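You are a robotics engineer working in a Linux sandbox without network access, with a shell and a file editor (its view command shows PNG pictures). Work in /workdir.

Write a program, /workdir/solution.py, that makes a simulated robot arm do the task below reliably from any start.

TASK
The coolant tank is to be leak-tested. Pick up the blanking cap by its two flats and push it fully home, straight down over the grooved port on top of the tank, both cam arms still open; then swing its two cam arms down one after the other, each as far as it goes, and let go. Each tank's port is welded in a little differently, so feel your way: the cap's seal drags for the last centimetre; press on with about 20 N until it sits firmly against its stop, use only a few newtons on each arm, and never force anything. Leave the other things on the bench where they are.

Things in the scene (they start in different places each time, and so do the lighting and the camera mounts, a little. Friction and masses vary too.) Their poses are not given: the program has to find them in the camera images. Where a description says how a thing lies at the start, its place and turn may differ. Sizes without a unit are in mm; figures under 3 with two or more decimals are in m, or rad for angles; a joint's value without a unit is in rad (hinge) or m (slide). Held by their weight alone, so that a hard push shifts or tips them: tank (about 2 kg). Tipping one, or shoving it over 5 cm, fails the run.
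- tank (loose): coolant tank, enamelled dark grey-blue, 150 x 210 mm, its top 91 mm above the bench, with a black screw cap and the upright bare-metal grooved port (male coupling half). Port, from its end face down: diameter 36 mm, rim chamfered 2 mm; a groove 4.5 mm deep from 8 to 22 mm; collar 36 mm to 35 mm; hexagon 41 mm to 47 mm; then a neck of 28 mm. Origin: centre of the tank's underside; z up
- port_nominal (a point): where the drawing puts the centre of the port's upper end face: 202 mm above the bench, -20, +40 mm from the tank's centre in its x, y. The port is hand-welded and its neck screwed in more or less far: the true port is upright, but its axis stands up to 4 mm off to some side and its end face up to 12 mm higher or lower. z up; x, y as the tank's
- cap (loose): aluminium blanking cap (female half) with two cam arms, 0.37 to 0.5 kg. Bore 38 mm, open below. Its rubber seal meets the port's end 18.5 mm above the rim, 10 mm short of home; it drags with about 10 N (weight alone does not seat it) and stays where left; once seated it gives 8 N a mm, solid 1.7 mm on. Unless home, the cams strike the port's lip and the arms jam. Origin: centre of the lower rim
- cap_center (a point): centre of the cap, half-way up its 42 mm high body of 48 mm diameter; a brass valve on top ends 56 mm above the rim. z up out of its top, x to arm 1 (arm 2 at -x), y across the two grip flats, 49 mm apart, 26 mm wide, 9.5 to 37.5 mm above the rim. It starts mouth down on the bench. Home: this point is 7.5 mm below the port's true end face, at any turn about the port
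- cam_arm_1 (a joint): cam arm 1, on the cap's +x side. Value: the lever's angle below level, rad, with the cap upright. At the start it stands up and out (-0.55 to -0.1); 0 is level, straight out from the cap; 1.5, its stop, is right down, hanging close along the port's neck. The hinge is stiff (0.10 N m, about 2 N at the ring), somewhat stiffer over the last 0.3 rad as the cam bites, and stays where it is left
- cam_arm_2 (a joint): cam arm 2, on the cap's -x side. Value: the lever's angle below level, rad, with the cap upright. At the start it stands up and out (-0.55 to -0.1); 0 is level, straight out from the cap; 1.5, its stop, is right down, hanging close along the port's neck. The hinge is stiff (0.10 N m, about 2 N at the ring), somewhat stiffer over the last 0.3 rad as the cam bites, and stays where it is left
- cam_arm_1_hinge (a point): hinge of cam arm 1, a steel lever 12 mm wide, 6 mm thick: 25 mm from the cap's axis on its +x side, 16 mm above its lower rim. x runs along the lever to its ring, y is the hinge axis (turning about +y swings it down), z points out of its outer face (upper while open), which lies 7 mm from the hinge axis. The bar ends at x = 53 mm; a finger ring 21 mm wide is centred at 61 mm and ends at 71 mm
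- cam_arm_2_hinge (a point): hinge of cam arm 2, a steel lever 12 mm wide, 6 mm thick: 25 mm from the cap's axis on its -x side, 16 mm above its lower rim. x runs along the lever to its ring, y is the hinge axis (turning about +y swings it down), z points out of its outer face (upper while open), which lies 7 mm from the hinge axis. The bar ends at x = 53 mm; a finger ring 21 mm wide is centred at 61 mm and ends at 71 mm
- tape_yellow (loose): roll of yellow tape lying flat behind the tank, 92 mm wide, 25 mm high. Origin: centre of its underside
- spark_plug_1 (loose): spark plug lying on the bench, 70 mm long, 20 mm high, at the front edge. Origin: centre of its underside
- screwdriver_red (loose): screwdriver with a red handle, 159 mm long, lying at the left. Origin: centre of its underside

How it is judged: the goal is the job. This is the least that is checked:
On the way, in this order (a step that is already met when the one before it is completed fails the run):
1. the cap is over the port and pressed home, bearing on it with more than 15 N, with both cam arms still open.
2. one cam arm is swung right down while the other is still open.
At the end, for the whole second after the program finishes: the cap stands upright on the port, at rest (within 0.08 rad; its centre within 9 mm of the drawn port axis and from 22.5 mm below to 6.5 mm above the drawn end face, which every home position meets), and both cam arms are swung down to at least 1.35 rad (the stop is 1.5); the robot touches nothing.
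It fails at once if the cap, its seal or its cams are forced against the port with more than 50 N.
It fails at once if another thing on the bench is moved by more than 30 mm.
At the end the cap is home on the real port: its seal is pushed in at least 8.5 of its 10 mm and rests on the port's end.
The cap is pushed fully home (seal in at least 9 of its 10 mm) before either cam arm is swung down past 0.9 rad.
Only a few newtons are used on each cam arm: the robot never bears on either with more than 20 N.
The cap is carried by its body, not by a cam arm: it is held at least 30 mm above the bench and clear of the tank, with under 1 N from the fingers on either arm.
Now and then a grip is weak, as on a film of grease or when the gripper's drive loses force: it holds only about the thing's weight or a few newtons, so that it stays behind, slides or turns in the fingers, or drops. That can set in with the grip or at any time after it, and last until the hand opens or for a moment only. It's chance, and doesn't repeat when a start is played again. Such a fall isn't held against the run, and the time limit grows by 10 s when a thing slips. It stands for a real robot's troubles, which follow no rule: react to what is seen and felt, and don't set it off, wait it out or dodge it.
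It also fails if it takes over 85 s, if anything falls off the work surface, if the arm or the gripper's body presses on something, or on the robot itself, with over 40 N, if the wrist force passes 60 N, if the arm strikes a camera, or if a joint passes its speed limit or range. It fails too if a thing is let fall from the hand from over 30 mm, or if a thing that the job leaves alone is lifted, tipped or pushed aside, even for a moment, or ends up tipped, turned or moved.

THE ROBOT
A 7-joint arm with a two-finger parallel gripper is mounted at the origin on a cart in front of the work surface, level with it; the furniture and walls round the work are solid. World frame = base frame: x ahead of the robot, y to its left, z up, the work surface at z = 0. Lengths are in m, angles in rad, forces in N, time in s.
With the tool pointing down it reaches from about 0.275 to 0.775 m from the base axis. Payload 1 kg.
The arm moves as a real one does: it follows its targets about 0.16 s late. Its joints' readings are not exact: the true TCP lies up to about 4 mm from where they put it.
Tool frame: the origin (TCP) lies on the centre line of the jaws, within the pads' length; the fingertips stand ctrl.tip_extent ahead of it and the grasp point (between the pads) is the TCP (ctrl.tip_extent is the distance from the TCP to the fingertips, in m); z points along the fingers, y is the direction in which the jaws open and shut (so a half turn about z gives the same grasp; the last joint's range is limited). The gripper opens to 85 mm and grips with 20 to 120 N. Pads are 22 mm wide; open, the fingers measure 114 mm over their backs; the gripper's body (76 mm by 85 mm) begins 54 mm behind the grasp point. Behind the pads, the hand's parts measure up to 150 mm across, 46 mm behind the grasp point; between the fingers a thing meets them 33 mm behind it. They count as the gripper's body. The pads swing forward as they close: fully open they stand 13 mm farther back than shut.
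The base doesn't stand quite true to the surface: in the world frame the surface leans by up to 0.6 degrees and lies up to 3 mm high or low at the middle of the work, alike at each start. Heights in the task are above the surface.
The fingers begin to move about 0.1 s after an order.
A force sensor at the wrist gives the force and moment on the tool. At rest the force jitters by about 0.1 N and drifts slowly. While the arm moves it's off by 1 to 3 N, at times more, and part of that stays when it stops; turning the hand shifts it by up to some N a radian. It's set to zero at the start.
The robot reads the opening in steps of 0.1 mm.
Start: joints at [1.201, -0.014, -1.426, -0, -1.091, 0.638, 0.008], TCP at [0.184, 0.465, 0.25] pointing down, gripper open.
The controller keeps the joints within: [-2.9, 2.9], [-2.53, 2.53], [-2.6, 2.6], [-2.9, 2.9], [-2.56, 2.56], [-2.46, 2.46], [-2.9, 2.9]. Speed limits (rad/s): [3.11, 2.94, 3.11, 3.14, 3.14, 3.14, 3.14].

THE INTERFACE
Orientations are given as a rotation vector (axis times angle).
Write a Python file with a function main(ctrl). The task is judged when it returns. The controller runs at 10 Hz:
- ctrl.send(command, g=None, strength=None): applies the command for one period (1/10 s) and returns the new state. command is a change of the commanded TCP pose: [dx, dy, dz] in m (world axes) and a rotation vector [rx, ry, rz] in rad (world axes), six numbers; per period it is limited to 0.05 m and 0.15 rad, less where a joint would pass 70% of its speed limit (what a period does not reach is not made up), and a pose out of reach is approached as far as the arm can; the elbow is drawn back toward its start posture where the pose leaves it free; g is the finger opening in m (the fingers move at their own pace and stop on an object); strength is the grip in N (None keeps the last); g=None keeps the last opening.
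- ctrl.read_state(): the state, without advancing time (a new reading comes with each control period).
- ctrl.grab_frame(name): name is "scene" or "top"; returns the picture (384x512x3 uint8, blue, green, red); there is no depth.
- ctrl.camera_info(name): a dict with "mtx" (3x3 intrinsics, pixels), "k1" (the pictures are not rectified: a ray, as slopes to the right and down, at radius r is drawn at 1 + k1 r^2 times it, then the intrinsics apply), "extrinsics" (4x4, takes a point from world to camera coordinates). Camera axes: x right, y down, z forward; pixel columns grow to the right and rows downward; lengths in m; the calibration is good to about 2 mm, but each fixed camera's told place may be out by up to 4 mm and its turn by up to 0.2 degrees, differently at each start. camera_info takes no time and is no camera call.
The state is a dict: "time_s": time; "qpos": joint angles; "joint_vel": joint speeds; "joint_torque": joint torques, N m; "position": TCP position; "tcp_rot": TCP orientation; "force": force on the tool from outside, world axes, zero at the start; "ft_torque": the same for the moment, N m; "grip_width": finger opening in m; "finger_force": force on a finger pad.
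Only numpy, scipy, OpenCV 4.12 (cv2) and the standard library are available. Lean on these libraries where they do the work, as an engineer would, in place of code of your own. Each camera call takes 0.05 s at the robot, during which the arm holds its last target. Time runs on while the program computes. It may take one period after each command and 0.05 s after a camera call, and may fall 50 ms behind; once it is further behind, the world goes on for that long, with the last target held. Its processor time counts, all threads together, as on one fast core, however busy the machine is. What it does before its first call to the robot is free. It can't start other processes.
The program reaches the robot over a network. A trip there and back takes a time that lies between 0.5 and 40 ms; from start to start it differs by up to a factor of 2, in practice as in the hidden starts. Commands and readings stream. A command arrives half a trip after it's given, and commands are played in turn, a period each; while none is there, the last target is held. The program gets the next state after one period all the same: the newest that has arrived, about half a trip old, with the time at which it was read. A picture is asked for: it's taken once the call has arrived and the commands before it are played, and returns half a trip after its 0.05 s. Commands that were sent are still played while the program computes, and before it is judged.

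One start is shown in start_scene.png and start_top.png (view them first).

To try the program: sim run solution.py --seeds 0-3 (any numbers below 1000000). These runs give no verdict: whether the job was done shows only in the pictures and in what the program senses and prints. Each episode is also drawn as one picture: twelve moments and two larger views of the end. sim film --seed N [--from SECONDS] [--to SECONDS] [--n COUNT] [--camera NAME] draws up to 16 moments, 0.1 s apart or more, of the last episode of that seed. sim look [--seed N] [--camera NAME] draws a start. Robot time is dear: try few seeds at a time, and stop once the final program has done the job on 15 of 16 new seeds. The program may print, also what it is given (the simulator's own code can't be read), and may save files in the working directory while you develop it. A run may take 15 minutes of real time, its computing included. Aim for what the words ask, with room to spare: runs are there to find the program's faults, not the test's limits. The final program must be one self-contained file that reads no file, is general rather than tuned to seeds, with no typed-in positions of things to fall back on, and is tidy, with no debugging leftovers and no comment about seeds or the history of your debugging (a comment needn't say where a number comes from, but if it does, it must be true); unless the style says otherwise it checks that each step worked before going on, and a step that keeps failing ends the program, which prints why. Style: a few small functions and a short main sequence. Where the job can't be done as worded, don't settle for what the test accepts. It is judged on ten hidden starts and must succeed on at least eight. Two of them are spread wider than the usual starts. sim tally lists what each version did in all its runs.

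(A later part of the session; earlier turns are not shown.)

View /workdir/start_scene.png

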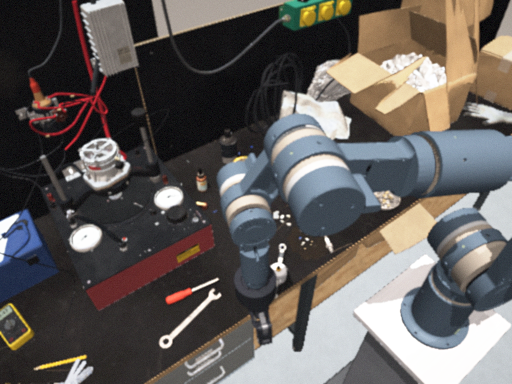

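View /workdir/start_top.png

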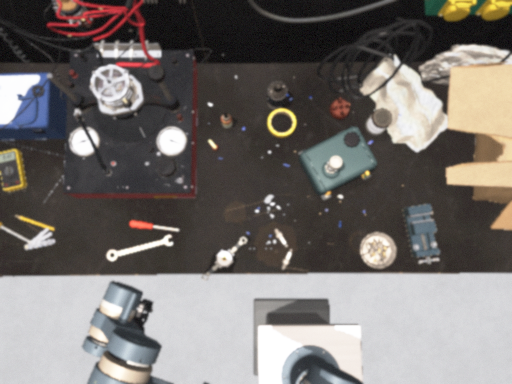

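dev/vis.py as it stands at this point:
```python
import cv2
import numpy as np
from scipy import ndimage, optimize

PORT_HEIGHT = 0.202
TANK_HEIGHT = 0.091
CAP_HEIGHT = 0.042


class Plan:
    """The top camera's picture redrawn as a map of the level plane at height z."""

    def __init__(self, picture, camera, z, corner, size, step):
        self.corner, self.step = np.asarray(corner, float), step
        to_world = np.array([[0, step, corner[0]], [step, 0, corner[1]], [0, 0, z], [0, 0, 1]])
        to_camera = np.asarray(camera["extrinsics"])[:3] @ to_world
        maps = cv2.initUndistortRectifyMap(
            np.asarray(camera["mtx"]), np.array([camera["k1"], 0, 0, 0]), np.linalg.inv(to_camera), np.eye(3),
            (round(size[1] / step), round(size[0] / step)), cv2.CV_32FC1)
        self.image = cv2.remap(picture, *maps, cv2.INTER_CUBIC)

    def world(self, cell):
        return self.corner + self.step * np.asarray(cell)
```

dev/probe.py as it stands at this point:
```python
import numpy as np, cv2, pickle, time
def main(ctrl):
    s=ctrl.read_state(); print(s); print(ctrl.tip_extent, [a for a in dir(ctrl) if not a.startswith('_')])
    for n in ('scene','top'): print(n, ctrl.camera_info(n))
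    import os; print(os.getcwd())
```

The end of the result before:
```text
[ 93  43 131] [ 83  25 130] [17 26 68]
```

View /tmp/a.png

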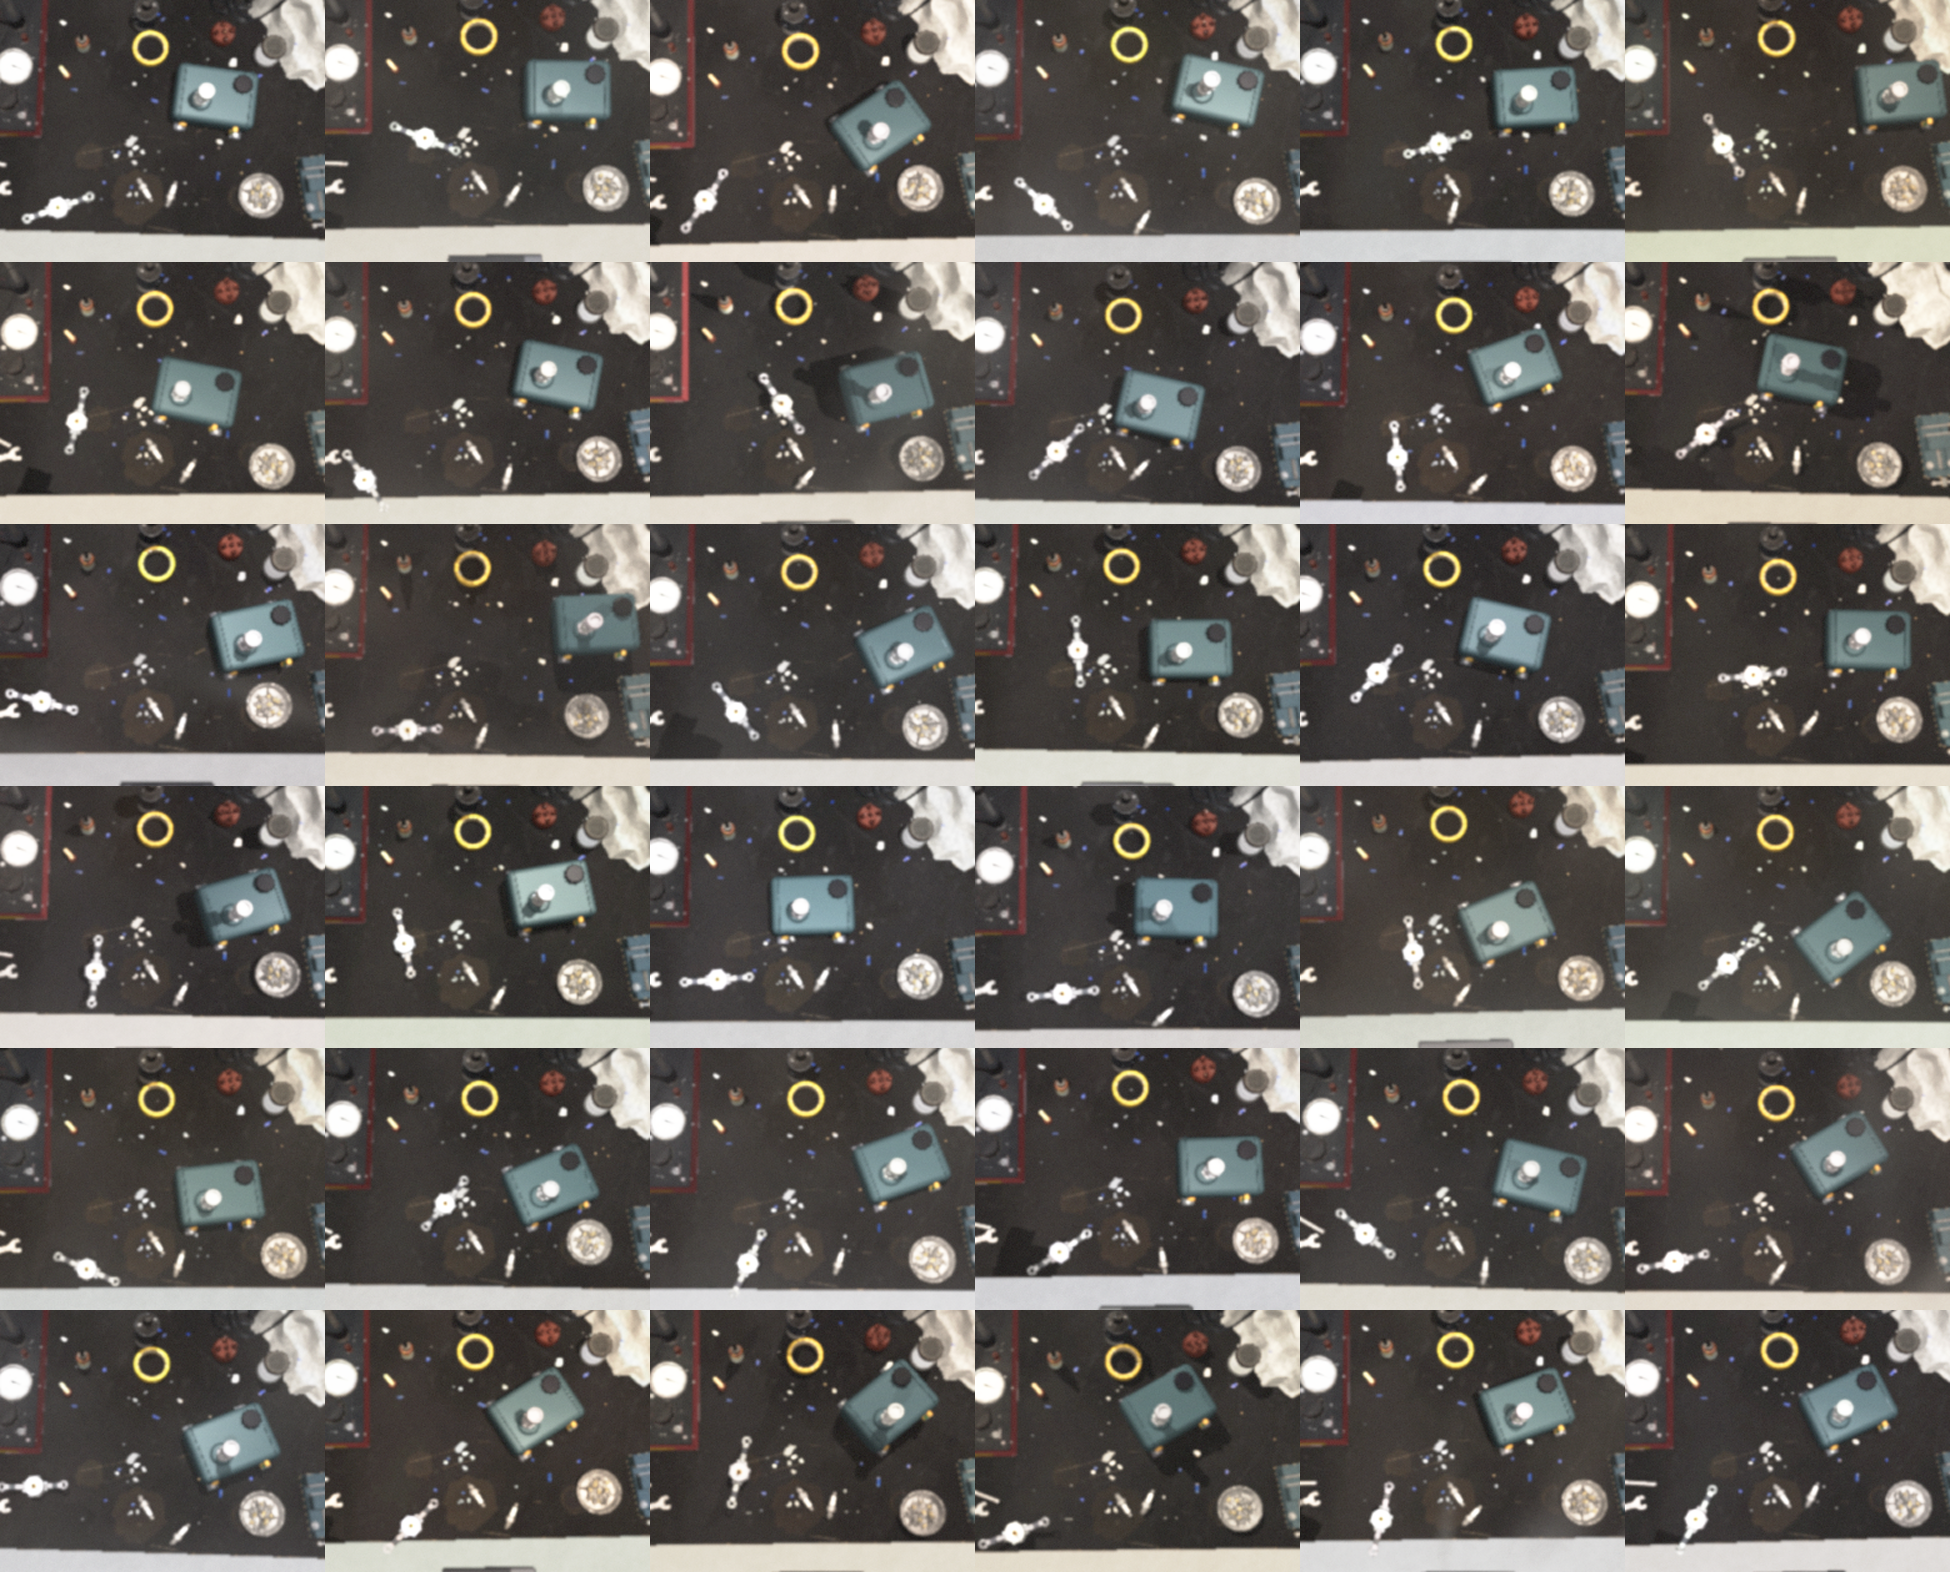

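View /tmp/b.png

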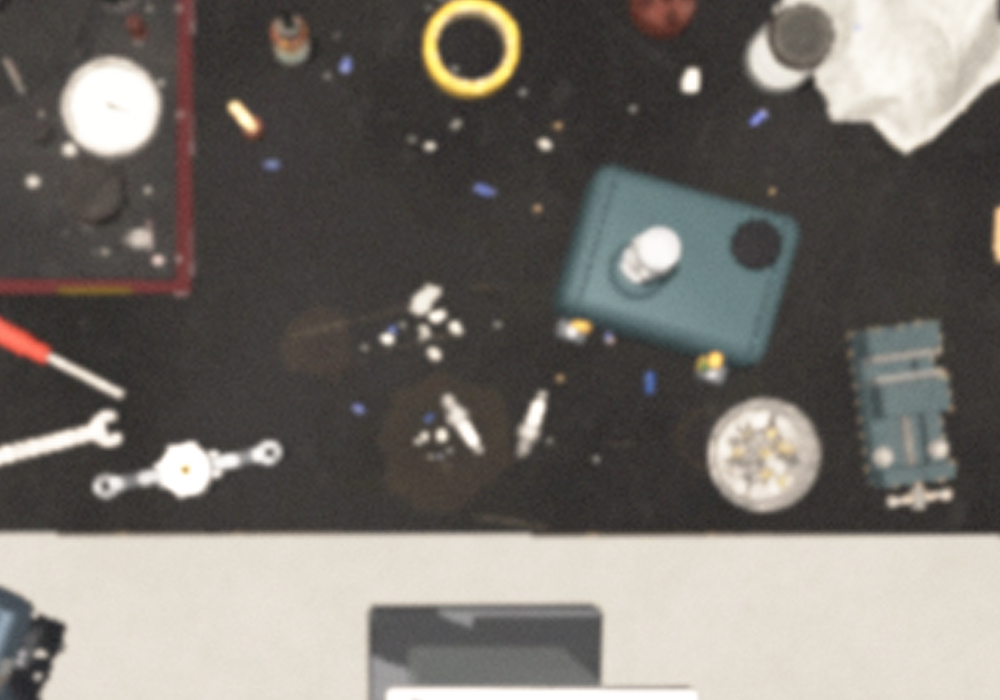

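```bash
cd /workdir; cat > dev/vis.py <<'E'
import cv2
import numpy as np
from scipy import ndimage, optimize

PORT_HEIGHT = 0.202
TANK_HEIGHT = 0.091
CAP_HEIGHT = 0.042
REACH = 0.8


def plan_view(picture, camera, z, centre, half, step):
    """Redraw a picture as a square map of the level plane at height z; also give each cell's x, y."""
    n = 2 * round(half / step) + 1
    corner = np.asarray(centre) - step * (n // 2)
    to_world = np.array([[0, step, corner[0]], [step, 0, corner[1]], [0, 0, z], [0, 0, 1]])
    to_cell = np.linalg.inv(np.asarray(camera["extrinsics"])[:3] @ to_world)
    maps = cv2.initUndistortRectifyMap(np.asarray(camera["mtx"]), np.array([camera["k1"], 0, 0, 0]),
                                       to_cell, np.eye(3), (n, n), cv2.CV_32FC1)
    return cv2.remap(picture, *maps, cv2.INTER_CUBIC), corner + step * np.dstack(np.indices((n, n)))


def find_port(picture, camera):
    """Centre x, y of the port's end face: the bright thing on the largest grey-blue patch."""
    view, xy = plan_view(picture, camera, PORT_HEIGHT, (0.5, 0), 0.4, 0.002)
    blue, green, red = cv2.split(cv2.GaussianBlur(view, (0, 0), 1.5))
    enamel = ndimage.binary_opening((np.minimum(green, blue) > 1.1 * red + 3) & (green > 0.75 * blue), iterations=2)
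    labels, count = ndimage.label(enamel)
    tank = labels == 1 + np.argmax(ndimage.sum(enamel, labels, range(1, count + 1)))
    holes = ndimage.binary_fill_holes(ndimage.binary_closing(tank, iterations=3))
    bright = cv2.GaussianBlur(red, (0, 0), 3) * holes
    rough = xy[np.unravel_index(np.argmax(bright), bright.shape)]

    view, xy = plan_view(picture, camera, PORT_HEIGHT, rough, 0.05, 0.0005)
    red = view[..., 2]
    level = (np.median(red) + np.percentile(red, 96)) / 2
    contours, _ = cv2.findContours((red > level).astype(np.uint8), cv2.RETR_EXTERNAL, cv2.CHAIN_APPROX_NONE)
    outline = max(contours, key=cv2.contourArea)[:, 0]
    outline = xy[outline[:, 1], outline[:, 0]]
    pose = np.linalg.inv(camera["extrinsics"])
    away = rough - pose[:2, 3]
    away /= np.linalg.norm(away)
    depth = (outline @ away).max() - outline @ away
    edge = outline[depth < 0.020]
    fit = optimize.least_squares(lambda c: np.linalg.norm(edge - c[:2], axis=1) - c[2], [*edge.mean(0), 0.018],
                                 loss="soft_l1", f_scale=0.0005)
    return fit.x[:2], fit.x[2], np.sqrt(np.mean(fit.fun**2))


def cap_drawing(xy, x, y, yaw, ring_1=0.081, ring_2=0.081):
    """How the cap looks from above (0 dark, 1 bright), and where that says anything."""
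    u = (xy - (x, y)) @ (np.cos(yaw), np.sin(yaw))
    v = (xy - (x, y)) @ (-np.sin(yaw), np.cos(yaw))
    ring = np.where(u > 0, ring_1, ring_2)
    to_axis, to_ring = np.hypot(u, v), np.hypot(np.abs(u) - ring, v)
    inside = lambda margin: 0.5 + 0.5 * np.tanh(margin / 0.003)
    body = inside(0.026 - to_axis) - 0.6 * inside(0.005 - to_axis)
    bars = inside(0.006 - np.abs(v)) * inside(ring - 0.008 - np.abs(u)) * inside(to_axis - 0.02)
    rings = inside(0.011 - to_ring) - inside(0.005 - to_ring)
    return np.maximum(body, 0.75 * np.maximum(bars, rings))


def find_cap(picture, camera, base=0.0):
    z = base + CAP_HEIGHT
    view, xy = plan_view(picture, camera, z, (0.5, 0), 0.5, 0.003)
    white = view[..., 0]
    cells = 0.003 * (np.dstack(np.indices((29, 29))) - 14)
    to_axis = np.linalg.norm(cells, axis=2)
    disc = cv2.GaussianBlur(((to_axis < 0.026) & (to_axis > 0.004)).astype(np.float32), (0, 0), 0.8)
    match = cv2.filter2D(white, -1, disc - disc.mean())
    peaks = np.argwhere(match == ndimage.maximum_filter(match, 9))
    peaks = peaks[np.argsort(-match[tuple(peaks.T)])[:25]]

    def patch(centre, step):
        view, xy = plan_view(picture, camera, z, centre, 0.105, step)
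        return view[..., 0], xy

    _, local = patch((0, 0), 0.003)
    yaws = np.radians(np.arange(0, 180, 5))
    def near(xy, x, y, yaw):
        return (np.abs((xy - (x, y)) @ (-np.sin(yaw), np.cos(yaw))) < 0.018) & (np.linalg.norm(xy - (x, y), axis=2) < 0.098) | (np.linalg.norm(xy - (x, y), axis=2) < 0.04)
    drawings = [(cap_drawing(local, 0, 0, yaw), near(local, 0, 0, yaw)) for yaw in yaws]
    found = []
    for peak in peaks:
        centre = xy[tuple(peak)]
        seen, _ = patch(centre, 0.003)
        scores = [np.corrcoef(seen[m], d[m])[0, 1] for d, m in drawings]
        found.append((np.nanmax(scores), *centre, yaws[np.nanargmax(scores)]))
    found.sort(reverse=True)
    score, *pose = found[0]
    seen, xy = patch(pose[:2], 0.002)
    m = near(xy, *pose)
    fit = optimize.least_squares(lambda p: p[5] + p[6] * cap_drawing(xy[m], *p[:5]) - seen[m],
                                 [*pose, 0.081, 0.081, 50, 200], x_scale=[.001, .001, .02, .001, .001, 10, 10], loss="soft_l1", f_scale=20)
    return fit.x, score, found[1][0]
E
cat > dev/tv.py <<'E'
import sys,time; sys.path.insert(0,'dev')
from vis import *
cam={'mtx': np.array([[440.71105417,0,255.07824517],[0,440.71105417,189.62731097],[0,0,1]]), 'k1': 0.0434, 'extrinsics': np.array([[ 0.0040364 , -0.9999802 , -0.00482877,  0.1751416 ],[-0.98699384, -0.00320785, -0.16072604,  0.59928781],[ 0.16070737,  0.00541472, -0.98698725,  1.35442383],[0,0,0,1]])}
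A=[];B=[]
for s in range(48):
    a=cv2.imread(f'looks/top_{s}.png').astype(np.float32)
    t=time.process_time()
    p,r,e=find_port(a,cam); c,sc,sc2=find_cap(a,cam)
    print(s,p.round(3),round(r*1e3,1),round(e*1e3,2),c[:5].round(3),round(sc,2),round(sc2,2),round(time.process_time()-t,2))
    v,_=plan_view(a,cam,PORT_HEIGHT,p,0.05,0.0005); v=np.clip(v,0,255).astype(np.uint8); cv2.circle(v,(100,100),int(r/0.0005),(0,0,255),1); A.append(v)
    v,_=plan_view(a,cam,CAP_HEIGHT,c[:2],0.1,0.001); v=np.clip(v,0,255).astype(np.uint8); cv2.circle(v,(100,100),25,(0,0,255),1)
    for k in (c[3],-c[4]): cv2.circle(v,(int(100+1e3*k*np.sin(c[2])),int(100+1e3*k*np.cos(c[2]))),10,(0,0,255),1)
    B.append(v)
for L,n in((A,'a'),(B,'b')): cv2.imwrite(f'/tmp/{n}.png',np.vstack([np.hstack(L[i*8:i*8+8]) for i in range(6)]))
E
OMP_NUM_THREADS=1 python3 dev/tv.py
```

View /tmp/a.png

View /tmp/b.png

```text
0 [ 0.575 -0.078] 18.7 0.2 [0.38  0.364 1.775 0.082 0.086] 0.9 0.73 0.12
1 [0.617 0.016] 18.9 0.2 [0.38  0.387 2.977 0.086 0.082] 0.78 0.7 0.12
2 [ 0.696 -0.015] 18.7 0.17 [0.4   0.385 1.729 0.081 0.077] 0.94 0.69 0.11
3 [0.619 0.019] 18.4 0.24 [0.492 0.225 1.503 0.083 0.075] 0.92 0.63 0.11
4 [0.569 0.088] 18.9 0.28 [0.406 0.203 1.174 0.082 0.085] 0.87 0.66 0.11
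5 [ 0.558 -0.019] 18.4 0.23 [0.511 0.226 1.091 0.076 0.084] 0.87 0.64 0.12
6 [ 0.567 -0.07 ] 18.6 0.17 [0.414 0.284 2.665 0.09  0.082] 0.83 0.71 0.12
7 [ 0.659 -0.043] 18.5 0.24 [0.366 0.407 1.509 0.082 0.086] 0.88 0.71 0.11
8 [ 0.377 -0.307] 7.1 2.45 [0.5   0.261 3.009 0.081 0.077] 0.89 0.68 0.11
9 [ 0.637 -0.097] 18.2 0.17 [0.577 0.211 1.552 0.075 0.082] 0.88 0.58 0.11
10 [ 0.593 -0.081] 17.9 0.18 [0.401 0.338 3.017 0.089 0.083] 0.84 0.66 0.13
11 [ 0.563 -0.116] 18.8 0.17 [0.508 0.233 0.379 0.082 0.086] 0.89 0.74 0.12
12 [ 0.654 -0.023] 18.9 0.15 [0.39  0.33  1.911 0.082 0.084] 0.92 0.64 0.12
13 [ 0.66  -0.091] 18.7 0.2 [0.565 0.227 1.197 0.084 0.086] 0.89 0.72 0.11
14 [ 0.561 -0.075] 19.3 0.23 [0.407 0.338 2.555 0.082 0.082] 0.9 0.69 0.11
15 [ 0.681 -0.092] 19.7 0.2 [0.398 0.303 0.848 0.084 0.081] 0.91 0.66 0.12
16 [ 0.648 -0.073] 18.9 0.17 [0.551 0.126 1.886 0.085 0.075] 0.87 0.72 0.11
17 [ 0.516 -0.316] 6.8 2.18 [0.55  0.232 0.53  0.077 0.084] 0.92 0.7 0.11
18 [0.57  0.034] 17.9 0.27 [0.51  0.285 2.916 0.073 0.08 ] 0.91 0.67 0.11
19 [ 0.615 -0.06 ] 18.4 0.22 [0.364 0.375 0.629 0.079 5.105] 0.78 0.64 0.12
20 [ 0.564 -0.082] 18.1 0.22 [0.555 0.145 0.603 0.085 0.079] 0.9 0.7 0.13
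21 [0.539 0.055] 17.8 0.19 [0.435 0.271 2.371 0.082 0.082] 0.93 0.66 0.11
22 [ 0.613 -0.035] 19.0 0.18 [0.421 0.232 0.113 0.082 0.075] 0.88 0.69 0.13
23 [0.633 0.069] 18.9 0.26 [0.479 0.274 2.249 0.081 0.082] 0.9 0.75 0.11
24 [ 0.599 -0.127] 19.1 0.19 [0.464 0.373 1.321 0.083 0.084] 0.91 0.71 0.13
25 [ 0.641 -0.166] 18.1 0.18 [0.394 0.268 1.606 0.078 0.075] 0.91 0.68 0.11
26 [ 0.569 -0.13 ] 18.2 0.21 [0.439 0.261 0.672 0.081 0.075] 0.92 0.68 0.11
27 [ 0.571 -0.026] 18.2 0.21 [0.597 0.22  0.082 0.079 0.086] 0.93 0.72 0.11
28 [ 0.624 -0.   ] 19.3 0.18 [0.537 0.284 2.435 0.1   0.082] 0.9 0.68 0.13
29 [ 0.604 -0.092] 18.5 0.17 [0.531 0.154 1.676 0.079 0.074] 0.84 0.73 0.12
30 [ 0.581 -0.107] 18.7 0.18 [0.445 0.237 3.048 0.08  0.082] 0.92 0.68 0.12
31 [ 0.372 -0.297] 6.8 2.19 [0.516 0.279 0.232 0.082 0.078] 0.9 0.65 0.12
32 [0.585 0.105] 18.8 0.17 [0.425 0.307 1.659 0.098 0.081] 0.92 0.64 0.12
33 [0.582 0.019] 18.6 0.2 [0.39  0.255 1.676 0.079 0.081] 0.93 0.71 0.13
34 [ 0.503 -0.309] 7.1 2.2 [0.493 0.193 0.159 0.084 0.081] 0.92 0.69 0.11
35 [ 0.493 -0.048] 17.8 0.23 [0.465 0.218 2.298 0.083 0.084] 0.9 0.69 0.12
36 [ 0.519 -0.034] 18.4 0.18 [0.357 0.258 1.169 0.077 0.078] 0.89 0.7 0.11
37 [ 0.538 -0.063] 18.3 0.19 [0.521 0.175 2.452 0.076 0.077] 0.84 0.72 0.11
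38 [ 0.59  -0.115] 18.4 0.25 [0.371 0.23  2.712 0.598 0.081] 0.82 0.71 0.11
39 [ 0.59 -0.1 ] 18.5 0.19 [0.398 0.264 2.168 0.081 0.084] 0.91 0.7 0.12
40 [ 0.584 -0.077] 18.4 0.3 [0.444 0.313 0.896 0.082 0.083] 0.93 0.68 0.11
41 [ 0.607 -0.034] 18.4 0.24 [0.375 0.351 1.799 0.083 0.078] 0.89 0.71 0.11
42 [ 0.544 -0.075] 18.4 0.22 [0.468 0.393 1.61  0.081 0.075] 0.91 0.66 0.12
43 [ 0.388 -0.313] 7.0 2.43 [0.369 0.259 2.361 0.3   0.079] 0.79 0.64 0.11
44 [ 0.629 -0.111] 18.9 0.2 [0.505 0.253 2.922 0.084 0.081] 0.9 0.73 0.11
45 [0.629 0.02 ] 17.9 0.26 [0.352 0.375 1.919 0.081 0.08 ] 0.95 0.69 0.11
46 [ 0.631 -0.063] 18.8 0.18 [0.386 0.271 2.921 1.529 0.084] 0.77 0.65 0.11
47 [ 0.637 -0.052] 19.0 0.22 [0.385 0.297 2.654 0.088 0.085] 0.81 0.75 0.12
```

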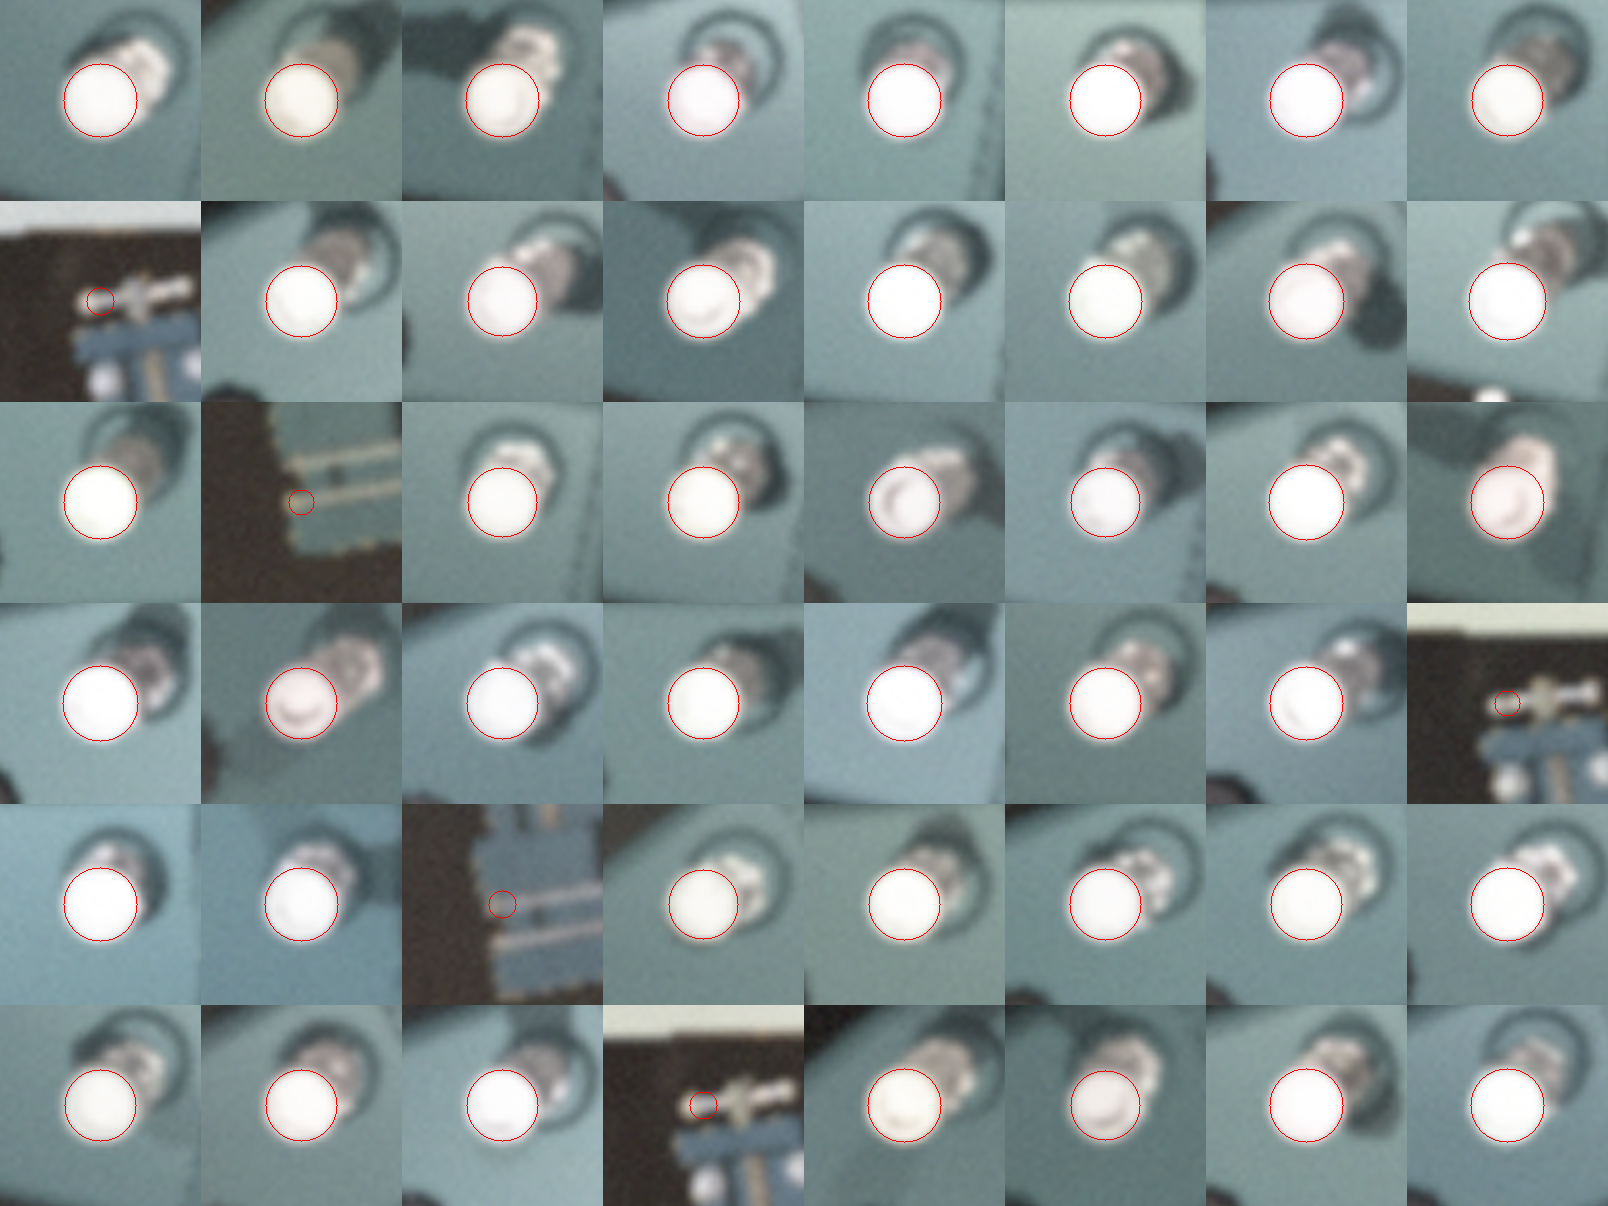

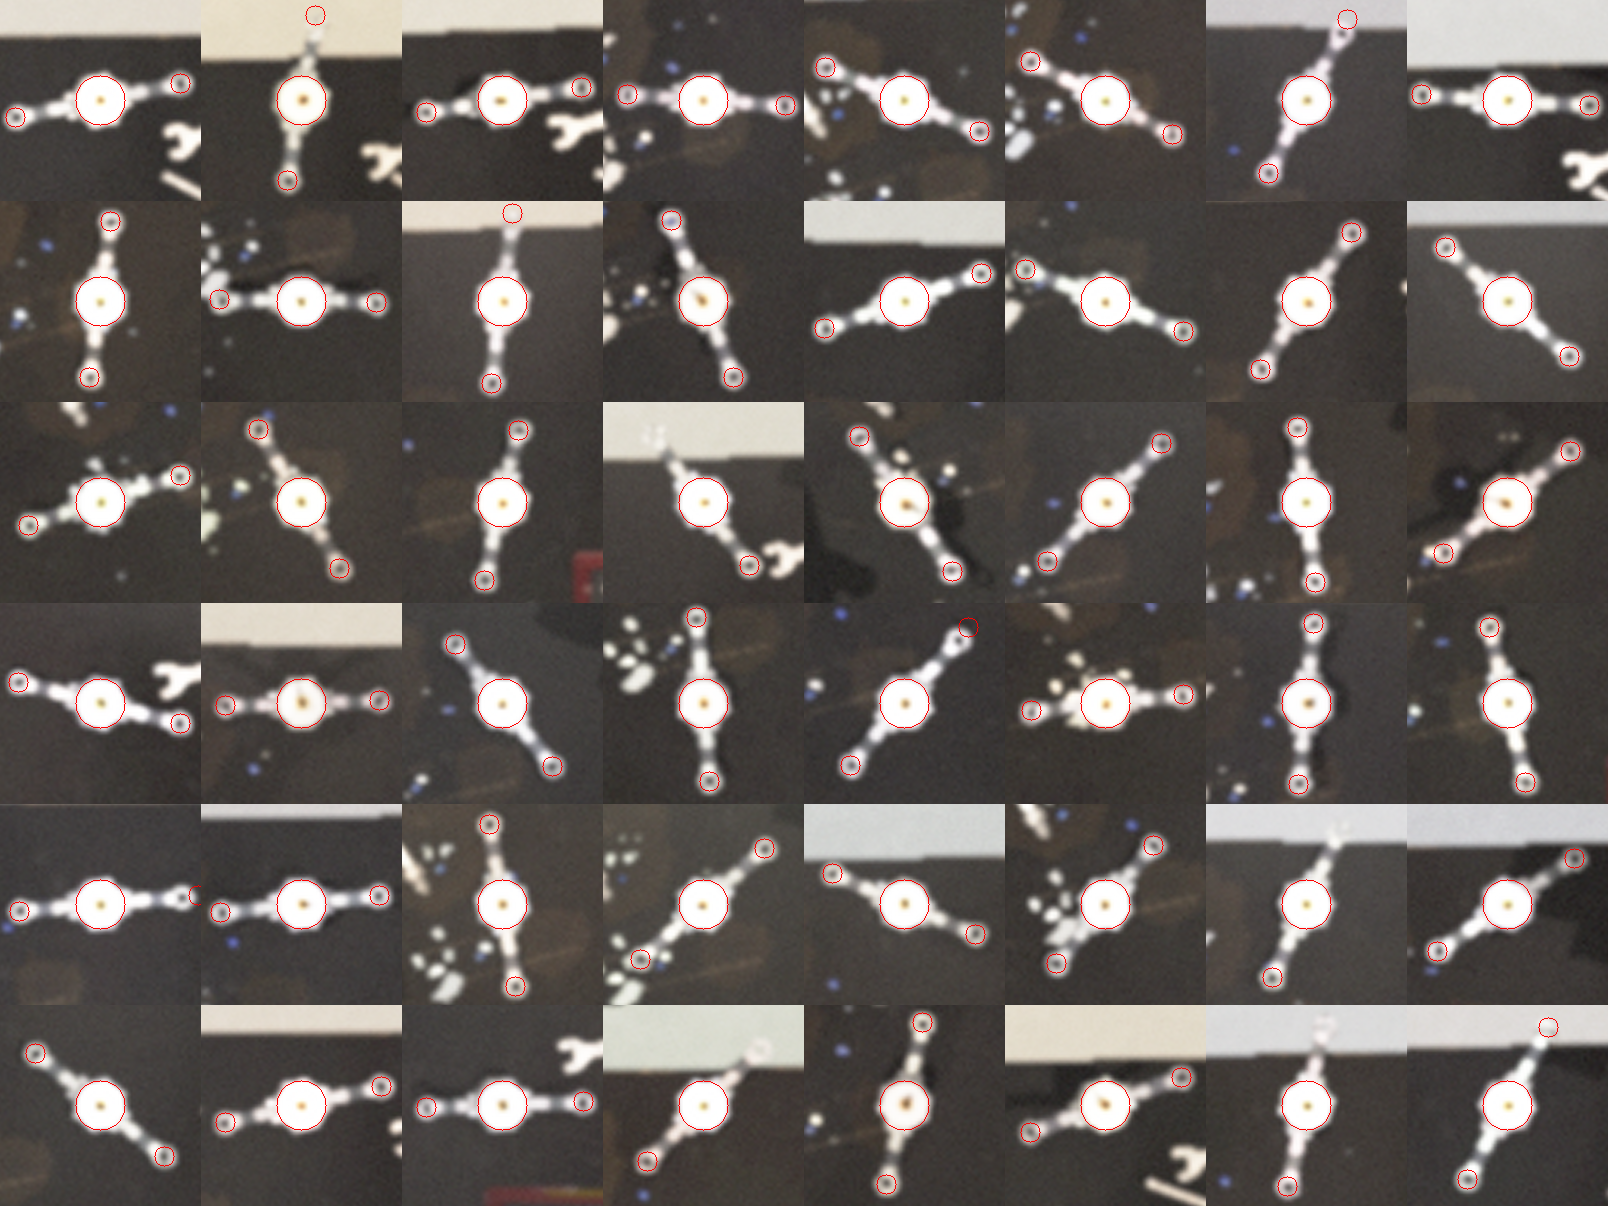

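```bash
cd /workdir; python3 - <<'E'
s=open('dev/vis.py').read()
s=s.replace('''    blue, green, red = cv2.split(cv2.GaussianBlur(view, (0, 0), 1.5))
    enamel = ndimage.binary_opening((np.minimum(green, blue) > 1.1 * red + 3) & (green > 0.75 * blue), iterations=2)
''','''    balanced = view / np.median(view, axis=(0, 1))
    blue, green, red = cv2.split(cv2.GaussianBlur(balanced, (0, 0), 1.5))
    enamel = ndimage.binary_opening((np.minimum(green, blue) > 1.12 * red) & (green > 1.1), iterations=2)
''')
i=s.index('def find_cap')
s=s[:i]+'''def find_cap(picture, camera, base=0.0):
    z = base + CAP_HEIGHT
    view, xy = plan_view(picture, camera, z, (0.5, 0), 0.5, 0.002)
    white = cv2.morphologyEx(view[..., 0], cv2.MORPH_TOPHAT, np.ones((37, 37), np.uint8))
    yellow = view[..., 2] - view[..., 0]
    valve = cv2.GaussianBlur(yellow, (0, 0), 1.5) - cv2.GaussianBlur(yellow, (0, 0), 5)
    cells = 0.002 * (np.dstack(np.indices((101, 101))) - 50)
    to_axis = np.linalg.norm(cells, axis=2)
    top = ((to_axis > 0.010) & (to_axis < 0.019)).astype(np.uint8)[40:61, 40:61]
    cue = np.clip(valve, 0, 20) * cv2.erode(white, top)
    peaks = np.argwhere(cue == ndimage.maximum_filter(cue, 15))
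    peaks = peaks[np.argsort(-cue[tuple(peaks.T)])[:6]]
    print('   ',cue[tuple(peaks.T)].round())
    def near(yaw):
        return (np.abs(cells @ (-np.sin(yaw), np.cos(yaw))) < 0.018) & (to_axis < 0.098) | (to_axis < 0.04)
    def patch(peak):
        return cv2.getRectSubPix(white, (101, 101), (float(peak[1]), float(peak[0])))
    found=[]
    for yaw in np.radians(np.arange(0, 180, 5)):
        m = near(yaw); d=cap_drawing(cells[m], 0, 0, yaw)
        found += [(np.corrcoef(patch(peak)[m], d)[0, 1], yaw, tuple(peak)) for peak in peaks]
    score, yaw, peak = max(found)
    m = near(yaw); seen=patch(peak)[m]
    fit = optimize.least_squares(lambda p: p[3] + p[4] * cap_drawing(cells[m], *p[:3]) - seen,
                                 [0,0,yaw, 0, 200], x_scale=[.001, .001, .02, 10, 10], loss="soft_l1", f_scale=20)
    return np.r_[xy[peak]+fit.x[:2],fit.x[2],.081,.081], score, max(f[0] for f in found if f[2]!=peak)
'''
open('dev/vis.py','w').write(s)
E
OMP_NUM_THREADS=1 python3 dev/tv.py | paste - -
```

```text
    [4035. 1192. 1125.  389.  379.  310.]	0 [ 0.575 -0.078] 18.7 0.2 [0.38  0.364 1.774 0.081 0.081] 0.9 0.55 0.07
    [3868.  751.  537.  424.  421.  411.]	1 [0.394 0.184] 263.5 3.37 [0.381 0.387 2.971 0.081 0.081] 0.87 0.48 0.07
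    [3959. 1415.  415.  406.  335.  316.]	2 [ 0.696 -0.015] 18.7 0.17 [0.4   0.385 1.728 0.081 0.081] 0.92 0.53 0.06
    [3982.  968.  557.  456.  381.  344.]	3 [0.619 0.019] 18.4 0.24 [0.492 0.226 1.502 0.081 0.081] 0.93 0.54 0.07
    [4034.  477.  458.  450.  445.  408.]	4 [0.569 0.088] 18.9 0.28 [0.406 0.203 1.176 0.081 0.081] 0.88 0.5 0.07
    [3985.  665.  665.  665.  621.  602.]	5 [ 0.145 -0.269] 171.9 0.82 [0.51  0.225 1.092 0.081 0.081] 0.88 0.51 0.07
    [3767.  318.  311.  301.  255.  251.]	6 [ 0.567 -0.07 ] 18.6 0.17 [0.415 0.284 2.661 0.081 0.081] 0.89 0.52 0.07
    [4091.  573.  570.  481.  344.  337.]	7 [ 0.659 -0.043] 18.5 0.24 [0.366 0.407 1.509 0.081 0.081] 0.91 0.5 0.07
    [4055.  667.  667.  667.  667.  655.]	8 [ 0.131 -0.088] 16.3 2.1 [0.499 0.261 3.01  0.081 0.081] 0.89 0.46 0.07
    [4142.  682.  498.  457.  411.  411.]	9 [ 0.075 -0.094] 10.9 2.52 [0.577 0.21  1.556 0.081 0.081] 0.88 0.46 0.07
    [3734.  544.  533.  531.  427.  345.]	10 [ 0.144 -0.84 ] 757.7 0.56 [0.402 0.338 3.018 0.081 0.081] 0.87 0.47 0.07
    [3602. 1271.  413.  413.  290.  281.]	11 [ 0.563 -0.116] 18.8 0.17 [0.507 0.233 0.38  0.081 0.081] 0.86 0.46 0.07
    [4095.  442.  428.  423.  318.  307.]	12 [ 0.654 -0.023] 18.9 0.15 [0.39  0.33  1.91  0.081 0.081] 0.92 0.46 0.08
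    [3964. 3964.  897.  513.  417.  410.]	13 [ 0.66  -0.091] 18.7 0.2 [0.565 0.227 1.197 0.081 0.081] 0.89 0.88 0.07
    [3946. 1515.  756.  627.  510.  487.]	14 [ 0.561 -0.075] 19.3 0.23 [0.407 0.338 2.556 0.081 0.081] 0.86 0.46 0.06
    [3632.  677.  596.  459.  420.  360.]	15 [ 0.681 -0.092] 19.7 0.2 [0.398 0.303 0.847 0.081 0.081] 0.9 0.51 0.06
    [4088.  542.  496.  466.  416.  342.]	16 [ 0.131 -0.092] 17.7 1.89 [0.55  0.127 1.886 0.081 0.081] 0.87 0.53 0.07
    [3919.  647.  565.  435.  419.  379.]	17 [ 0.657 -0.177] 18.3 0.17 [0.549 0.231 0.529 0.081 0.081] 0.93 0.52 0.07
    [3963. 1579.  483.  405.  375.  358.]	18 [0.57  0.034] 17.9 0.27 [0.51  0.285 2.921 0.081 0.081] 0.9 0.5 0.07
    [3810.  986.  623.  574.  539.  500.]	19 [ 0.615 -0.06 ] 18.4 0.22 [0.364 0.374 0.636 0.081 0.081] 0.86 0.46 0.07
    [3271.  554.  535.  344.  313.  275.]	20 [ 0.564 -0.082] 18.0 0.22 [0.555 0.145 0.605 0.081 0.081] 0.87 0.59 0.07
    [3879.  575.  519.  487.  345.  253.]	21 [0.539 0.055] 17.8 0.19 [0.435 0.271 2.371 0.081 0.081] 0.92 0.48 0.07
    [4039.  521.  452.  442.  432.  413.]	22 [0.118 0.149] 59.3 3.58 [0.421 0.232 0.114 0.081 0.081] 0.87 0.54 0.07
    [3715. 1376.  537.  362.  318.  314.]	23 [0.633 0.069] 18.9 0.26 [0.479 0.274 2.251 0.081 0.081] 0.88 0.61 0.07
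    [4017. 1127.  507.  415.  388.  371.]	24 [ 0.599 -0.127] 19.1 0.19 [0.464 0.373 1.321 0.081 0.081] 0.9 0.53 0.07
    [3465. 1450.  548.  521.  356.  353.]	25 [0.213 0.088] 60.1 2.61 [0.394 0.268 1.606 0.081 0.081] 0.89 0.49 0.08
    [3886.  547.  463.  421.  349.  315.]	26 [ 0.569 -0.13 ] 18.2 0.21 [0.439 0.261 0.671 0.081 0.081] 0.91 0.46 0.07
    [4042.  512.  508.  455.  454.  435.]	27 [ 0.571 -0.026] 18.2 0.21 [0.596 0.219 0.082 0.081 0.081] 0.92 0.49 0.06
    [4075.  521.  340.  335.  334.  327.]	28 [ 0.624 -0.   ] 19.3 0.18 [0.537 0.284 2.435 0.081 0.081] 0.9 0.48 0.07
    [4087. 1307.  525.  512.  419.  389.]	29 [ 0.604 -0.092] 18.5 0.17 [0.531 0.154 1.671 0.081 0.081] 0.84 0.45 0.07
    [3753.  742.  586.  488.  466.  429.]	30 [ 0.581 -0.107] 18.6 0.2 [0.446 0.237 3.047 0.081 0.081] 0.86 0.44 0.07
    [4094.  652.  611.  481.  393.  393.]	31 [ 0.098 -0.074] 15.8 1.91 [0.517 0.279 0.233 0.081 0.081] 0.9 0.48 0.07
    [3888.  484.  425.  400.  365.  354.]	32 [0.585 0.105] 18.8 0.17 [0.425 0.307 1.657 0.081 0.081] 0.9 0.5 0.07
    [3942.  593.  434.  403.  336.  334.]	33 [0.582 0.019] 18.6 0.2 [0.39  0.255 1.676 0.081 0.081] 0.9 0.45 0.07
    [3824.  455.  400.  369.  245.  218.]	34 [ 0.532 -0.007] 18.7 0.2 [0.493 0.193 0.158 0.081 0.081] 0.93 0.51 0.07
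    [3836.  597.  420.  400.  376.  349.]	35 [ 0.493 -0.048] 17.8 0.23 [0.465 0.218 2.3   0.081 0.081] 0.9 0.46 0.06
    [3812.  542.  518.  514.  478.  468.]	36 [ 0.519 -0.034] 18.4 0.17 [0.357 0.258 1.172 0.081 0.081] 0.91 0.57 0.07
    [4054.  431.  424.  402.  387.  363.]	37 [ 0.538 -0.063] 18.3 0.19 [0.521 0.175 2.45  0.081 0.081] 0.84 0.47 0.07
    [3773.  535.  454.  446.  422.  377.]	38 [ 0.59  -0.115] 18.4 0.25 [0.371 0.23  2.707 0.081 0.081] 0.9 0.56 0.07
    [4100.  437.  433.  410.  312.  297.]	39 [0.078 0.733] 583.0 0.65 [0.398 0.264 2.166 0.081 0.081] 0.92 0.47 0.07
    [3909. 1012.  426.  415.  406.  389.]	40 [ 0.584 -0.077] 18.4 0.3 [0.444 0.313 0.896 0.081 0.081] 0.93 0.49 0.07
    [4015. 1346.  412.  309.  294.  269.]	41 [ 0.607 -0.034] 18.4 0.24 [0.375 0.352 1.799 0.081 0.081] 0.9 0.53 0.07
    [3960.  497.  474.  474.  474.  377.]	42 [ 0.544 -0.075] 18.4 0.22 [0.468 0.393 1.606 0.081 0.081] 0.91 0.48 0.07
    [4097.  642.  642.  642.  642.  642.]	43 [ 0.126 -0.103] 46.8 1.3 [0.369 0.26  2.347 0.081 0.081] 0.89 0.35 0.07
    [3572. 1342.  661.  492.  404.  404.]	44 [ 0.629 -0.111] 18.9 0.2 [0.505 0.253 2.921 0.081 0.081] 0.89 0.48 0.07
    [3929. 1491.  647.  371.  252.  236.]	45 [0.629 0.02 ] 17.9 0.26 [0.352 0.375 1.918 0.081 0.081] 0.92 0.46 0.07
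    [4097.  461.  440.  428.  406.  353.]	46 [ 0.631 -0.063] 18.8 0.18 [0.387 0.271 2.919 0.081 0.081] 0.85 0.44 0.07
    [4079.  746.  526.  463.  445.  395.]	47 [ 0.637 -0.052] 19.0 0.22 [0.386 0.297 2.65  0.081 0.081] 0.87 0.53 0.07
```

```bash
cd /workdir; python3 - <<'E'
s=open('dev/vis.py').read()
i=s.index('    balanced ='); j=s.index('    view, xy = plan_view(picture, camera, PORT_HEIGHT, rough')
s=s[:i]+'''    blue, green, red = cv2.split(cv2.GaussianBlur(view, (0, 0), 1))
    enamel = (green > 1.06 * red) & (blue > 0.9 * red) & (green > 1.1*np.median(green))
    metal = cv2.morphologyEx(red, cv2.MORPH_TOPHAT, np.ones((29, 29), np.uint8))
    cue = cv2.erode(metal, cv2.getStructuringElement(cv2.MORPH_ELLIPSE, (11, 11))) * cv2.blur(enamel.astype(np.float32), (55, 55))
    pk=np.unravel_index(np.argmax(cue), cue.shape)
    rough = xy[pk]
    print(cue.max().round(), cue[np.linalg.norm(xy-rough,axis=2)>0.05].max().round(), end=' ')
'''+s[j:]
s=s.replace("    print('   ',cue[tuple(peaks.T)].round())\n","")
open('dev/vis.py','w').write(s)
E
OMP_NUM_THREADS=1 python3 dev/tv.py | cut -c1-48 | paste - -
cat > dev/probe.py <<'E'
import sys, pickle; sys.path.insert(0,'/workdir/dev')
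from vis import *
from scipy.spatial.transform import Rotation as R
LOG=[]
class Arm:
    def __init__(s,c):
        s.c=c; s.s=c.read_state(); s.p=np.array(s.s['position']); s.r=R.from_rotvec(s.s['tcp_rot']); s.tag=''
    def step(s,p=None,r=None,**k):
        p=s.p if p is None else np.array(p); r=s.r if r is None else r
        s.s=s.c.send(np.r_[p-s.p,(r*s.r.inv()).as_rotvec()],**k); s.p,s.r=p,r
        LOG.append(dict(s.s,cmd=p.copy(),cmdr=r.as_rotvec(),tag=s.tag))
    def wait(s,n,**k):
        for _ in range(n): s.step(**k)
    def move(s,p,r=None,v=0.25,w=0.9):
        r=s.r if r is None else r; p0,r0=s.p,s.r; d=np.array(p)-p0; dr=(r*r0.inv()).as_rotvec()
        n=int(np.ceil(max(np.linalg.norm(d)/v,np.linalg.norm(dr)/w,0.2)*15))
        for i in range(1,n+1):
            u=i/n;u=u*u*(3-2*u); s.step(p0+u*d,R.from_rotvec(u*dr)*r0)
def down(yaw): return R.from_euler('xz',[np.pi,yaw])
def nearest(yaw,ref): return ref+(yaw-ref+np.pi/2)%np.pi-np.pi/2
def main(c):
    try: run(c)
    finally: pickle.dump(LOG,open('/workdir/dev/log.pkl','wb'))
def snap(c,n):
    for k in('top','scene'): cv2.imwrite(f'/workdir/dev/{n}_{k}.png',c.grab_frame(k))
def run(c):
    cam=c.camera_info('top'); im=np.mean([c.grab_frame('top') for _ in range(3)],0).astype(np.float32)
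    port=find_port(im,cam)[0]; cap=find_cap(im,cam)[0]; print(port,cap)
    a=Arm(c); yaw=nearest(cap[2],np.arctan2(cap[1],cap[0]))
    a.tag='go'; a.move([*cap[:2],0.12],down(yaw)); a.tag='down'; a.move([*cap[:2],0.032],v=0.12); a.wait(6)
    a.tag='close'; a.wait(15,g=0.03,strength=60)
    a.tag='bench'; f0=a.s['force'][2]
    for i in range(12):
        a.step(a.p-[0,0,0.0003]); a.wait(3)
        if a.s['force'][2]-f0>15: break
    a.tag='lift'; a.move(a.p+[0,0,0.06],v=0.1); a.wait(10); a.move([*cap[:2],0.28]); 
    y2=nearest(np.arctan2(port[1],port[0])+np.pi/2,yaw-0.6)
    a.tag='carry'; a.move([*port,0.28],down(y2)); a.wait(8); snap(c,'hover')
    a.tag='desc'; a.move([*(port+[0.008,0]),0.252],v=0.1); a.wait(8); f0=a.s['force'][2]
    a.tag='feel'
    while a.s['force'][2]-f0<3 and a.p[2]>0.21: a.step(a.p-[0,0,0.0006])
    a.wait(6); z=a.p[2]
    for d in ([0,0.008],[-0.008,0],[0,-0.008]):
        a.tag='up'; a.move([*a.p[:2],z+0.004]); a.move([*(port+d),z+0.004]); a.wait(4); f0=a.s['force'][2]
        a.tag='feel'
        while a.s['force'][2]-f0<3 and a.p[2]>z-0.006: a.step(a.p-[0,0,0.0005])
        a.wait(6)
    snap(c,'end')
E
sim run dev/probe.py --seeds 3
```

```text
117.0 26.0 0 [ 0.575 -0.078] 18.7 0.2 [0.38  0.3	97.0 26.0 1 [0.617 0.016] 18.9 0.19 [0.381 0.387
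108.0 26.0 2 [ 0.696 -0.015] 18.7 0.17 [0.4   0.	98.0 25.0 3 [0.619 0.019] 18.4 0.24 [0.492 0.226
109.0 23.0 4 [0.569 0.088] 18.9 0.28 [0.406 0.20	95.0 32.0 5 [ 0.558 -0.019] 18.3 0.23 [0.51  0.2
96.0 25.0 6 [ 0.567 -0.07 ] 18.6 0.18 [0.415 0.2	106.0 25.0 7 [ 0.659 -0.043] 18.5 0.24 [0.366 0.
94.0 34.0 8 [ 0.519 -0.053] 19.2 0.2 [0.499 0.26	92.0 30.0 9 [ 0.637 -0.097] 18.2 0.17 [0.577 0.2
91.0 28.0 10 [ 0.593 -0.081] 17.9 0.15 [0.402 0.	122.0 21.0 11 [ 0.563 -0.116] 18.8 0.17 [0.507 0
103.0 28.0 12 [ 0.654 -0.023] 18.9 0.15 [0.39  0	105.0 25.0 13 [ 0.66  -0.091] 18.7 0.2 [0.565 0.
107.0 37.0 14 [ 0.561 -0.075] 19.3 0.23 [0.407 0	85.0 33.0 15 [ 0.681 -0.092] 19.7 0.2 [0.398 0.3
110.0 21.0 16 [ 0.648 -0.073] 18.9 0.17 [0.55  0	94.0 22.0 17 [ 0.657 -0.177] 18.3 0.17 [0.549 0.
115.0 21.0 18 [0.57  0.034] 18.0 0.28 [0.51  0.2	109.0 29.0 19 [ 0.615 -0.06 ] 18.4 0.21 [0.364 0
84.0 17.0 20 [ 0.564 -0.082] 18.1 0.21 [0.555 0.	98.0 23.0 21 [0.539 0.055] 17.8 0.19 [0.435 0.27
101.0 25.0 22 [ 0.613 -0.035] 19.0 0.18 [0.421 0	119.0 19.0 23 [0.633 0.069] 18.9 0.27 [0.479 0.2
95.0 26.0 24 [ 0.599 -0.127] 19.1 0.19 [0.464 0.	99.0 15.0 25 [ 0.641 -0.166] 18.1 0.18 [0.394 0.
106.0 30.0 26 [ 0.569 -0.13 ] 18.2 0.21 [0.439 0	109.0 19.0 27 [ 0.571 -0.026] 18.2 0.21 [0.596 0
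93.0 26.0 28 [ 0.624 -0.   ] 19.3 0.18 [0.537 0.	120.0 23.0 29 [ 0.604 -0.092] 18.5 0.16 [0.531 0
91.0 22.0 30 [ 0.581 -0.107] 18.7 0.18 [0.446 0.	77.0 29.0 31 [ 0.618 -0.055] 18.8 0.17 [0.517 0.
109.0 23.0 32 [0.585 0.105] 18.8 0.17 [0.425 0.3	114.0 24.0 33 [0.582 0.019] 18.6 0.2 [0.39  0.25
88.0 27.0 34 [ 0.532 -0.007] 18.7 0.2 [0.493 0.1	102.0 17.0 35 [ 0.493 -0.048] 17.8 0.23 [0.465 0
107.0 20.0 36 [ 0.519 -0.034] 18.4 0.17 [0.357 0	109.0 19.0 37 [ 0.538 -0.063] 18.3 0.19 [0.521 0
108.0 14.0 38 [ 0.59  -0.115] 18.4 0.25 [0.371 0	116.0 24.0 39 [ 0.59 -0.1 ] 18.5 0.19 [0.398 0.2
110.0 28.0 40 [ 0.584 -0.077] 18.4 0.29 [0.444 0	104.0 24.0 41 [ 0.607 -0.034] 18.4 0.24 [0.375 0
87.0 27.0 42 [ 0.544 -0.075] 18.4 0.22 [0.468 0.	94.0 42.0 43 [ 0.62 -0.03] 18.7 0.18 [0.369 0.26
103.0 23.0 44 [ 0.629 -0.111] 18.9 0.2 [0.505 0.	97.0 20.0 45 [0.629 0.02 ] 17.9 0.26 [0.352 0.37
99.0 35.0 46 [ 0.63  -0.063] 18.8 0.18 [0.387 0.	115.0 21.0 47 [ 0.637 -0.052] 19.0 0.23 [0.386 0
seed 3: ran (30.03 s)
  peaks (forces smoothed over 0.04 s; joint_speed as a share of its limit): {'wrist_N': 42.59, 'joint_speed': 0.2}
  printed:
    99.0 25.0 [0.59957252 0.00504712] [0.47224849 0.21781745 1.484783   0.081      0.081     ]
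seed 3 drawn, picture: /workdir/pics/film_2_3.png
1 run
```

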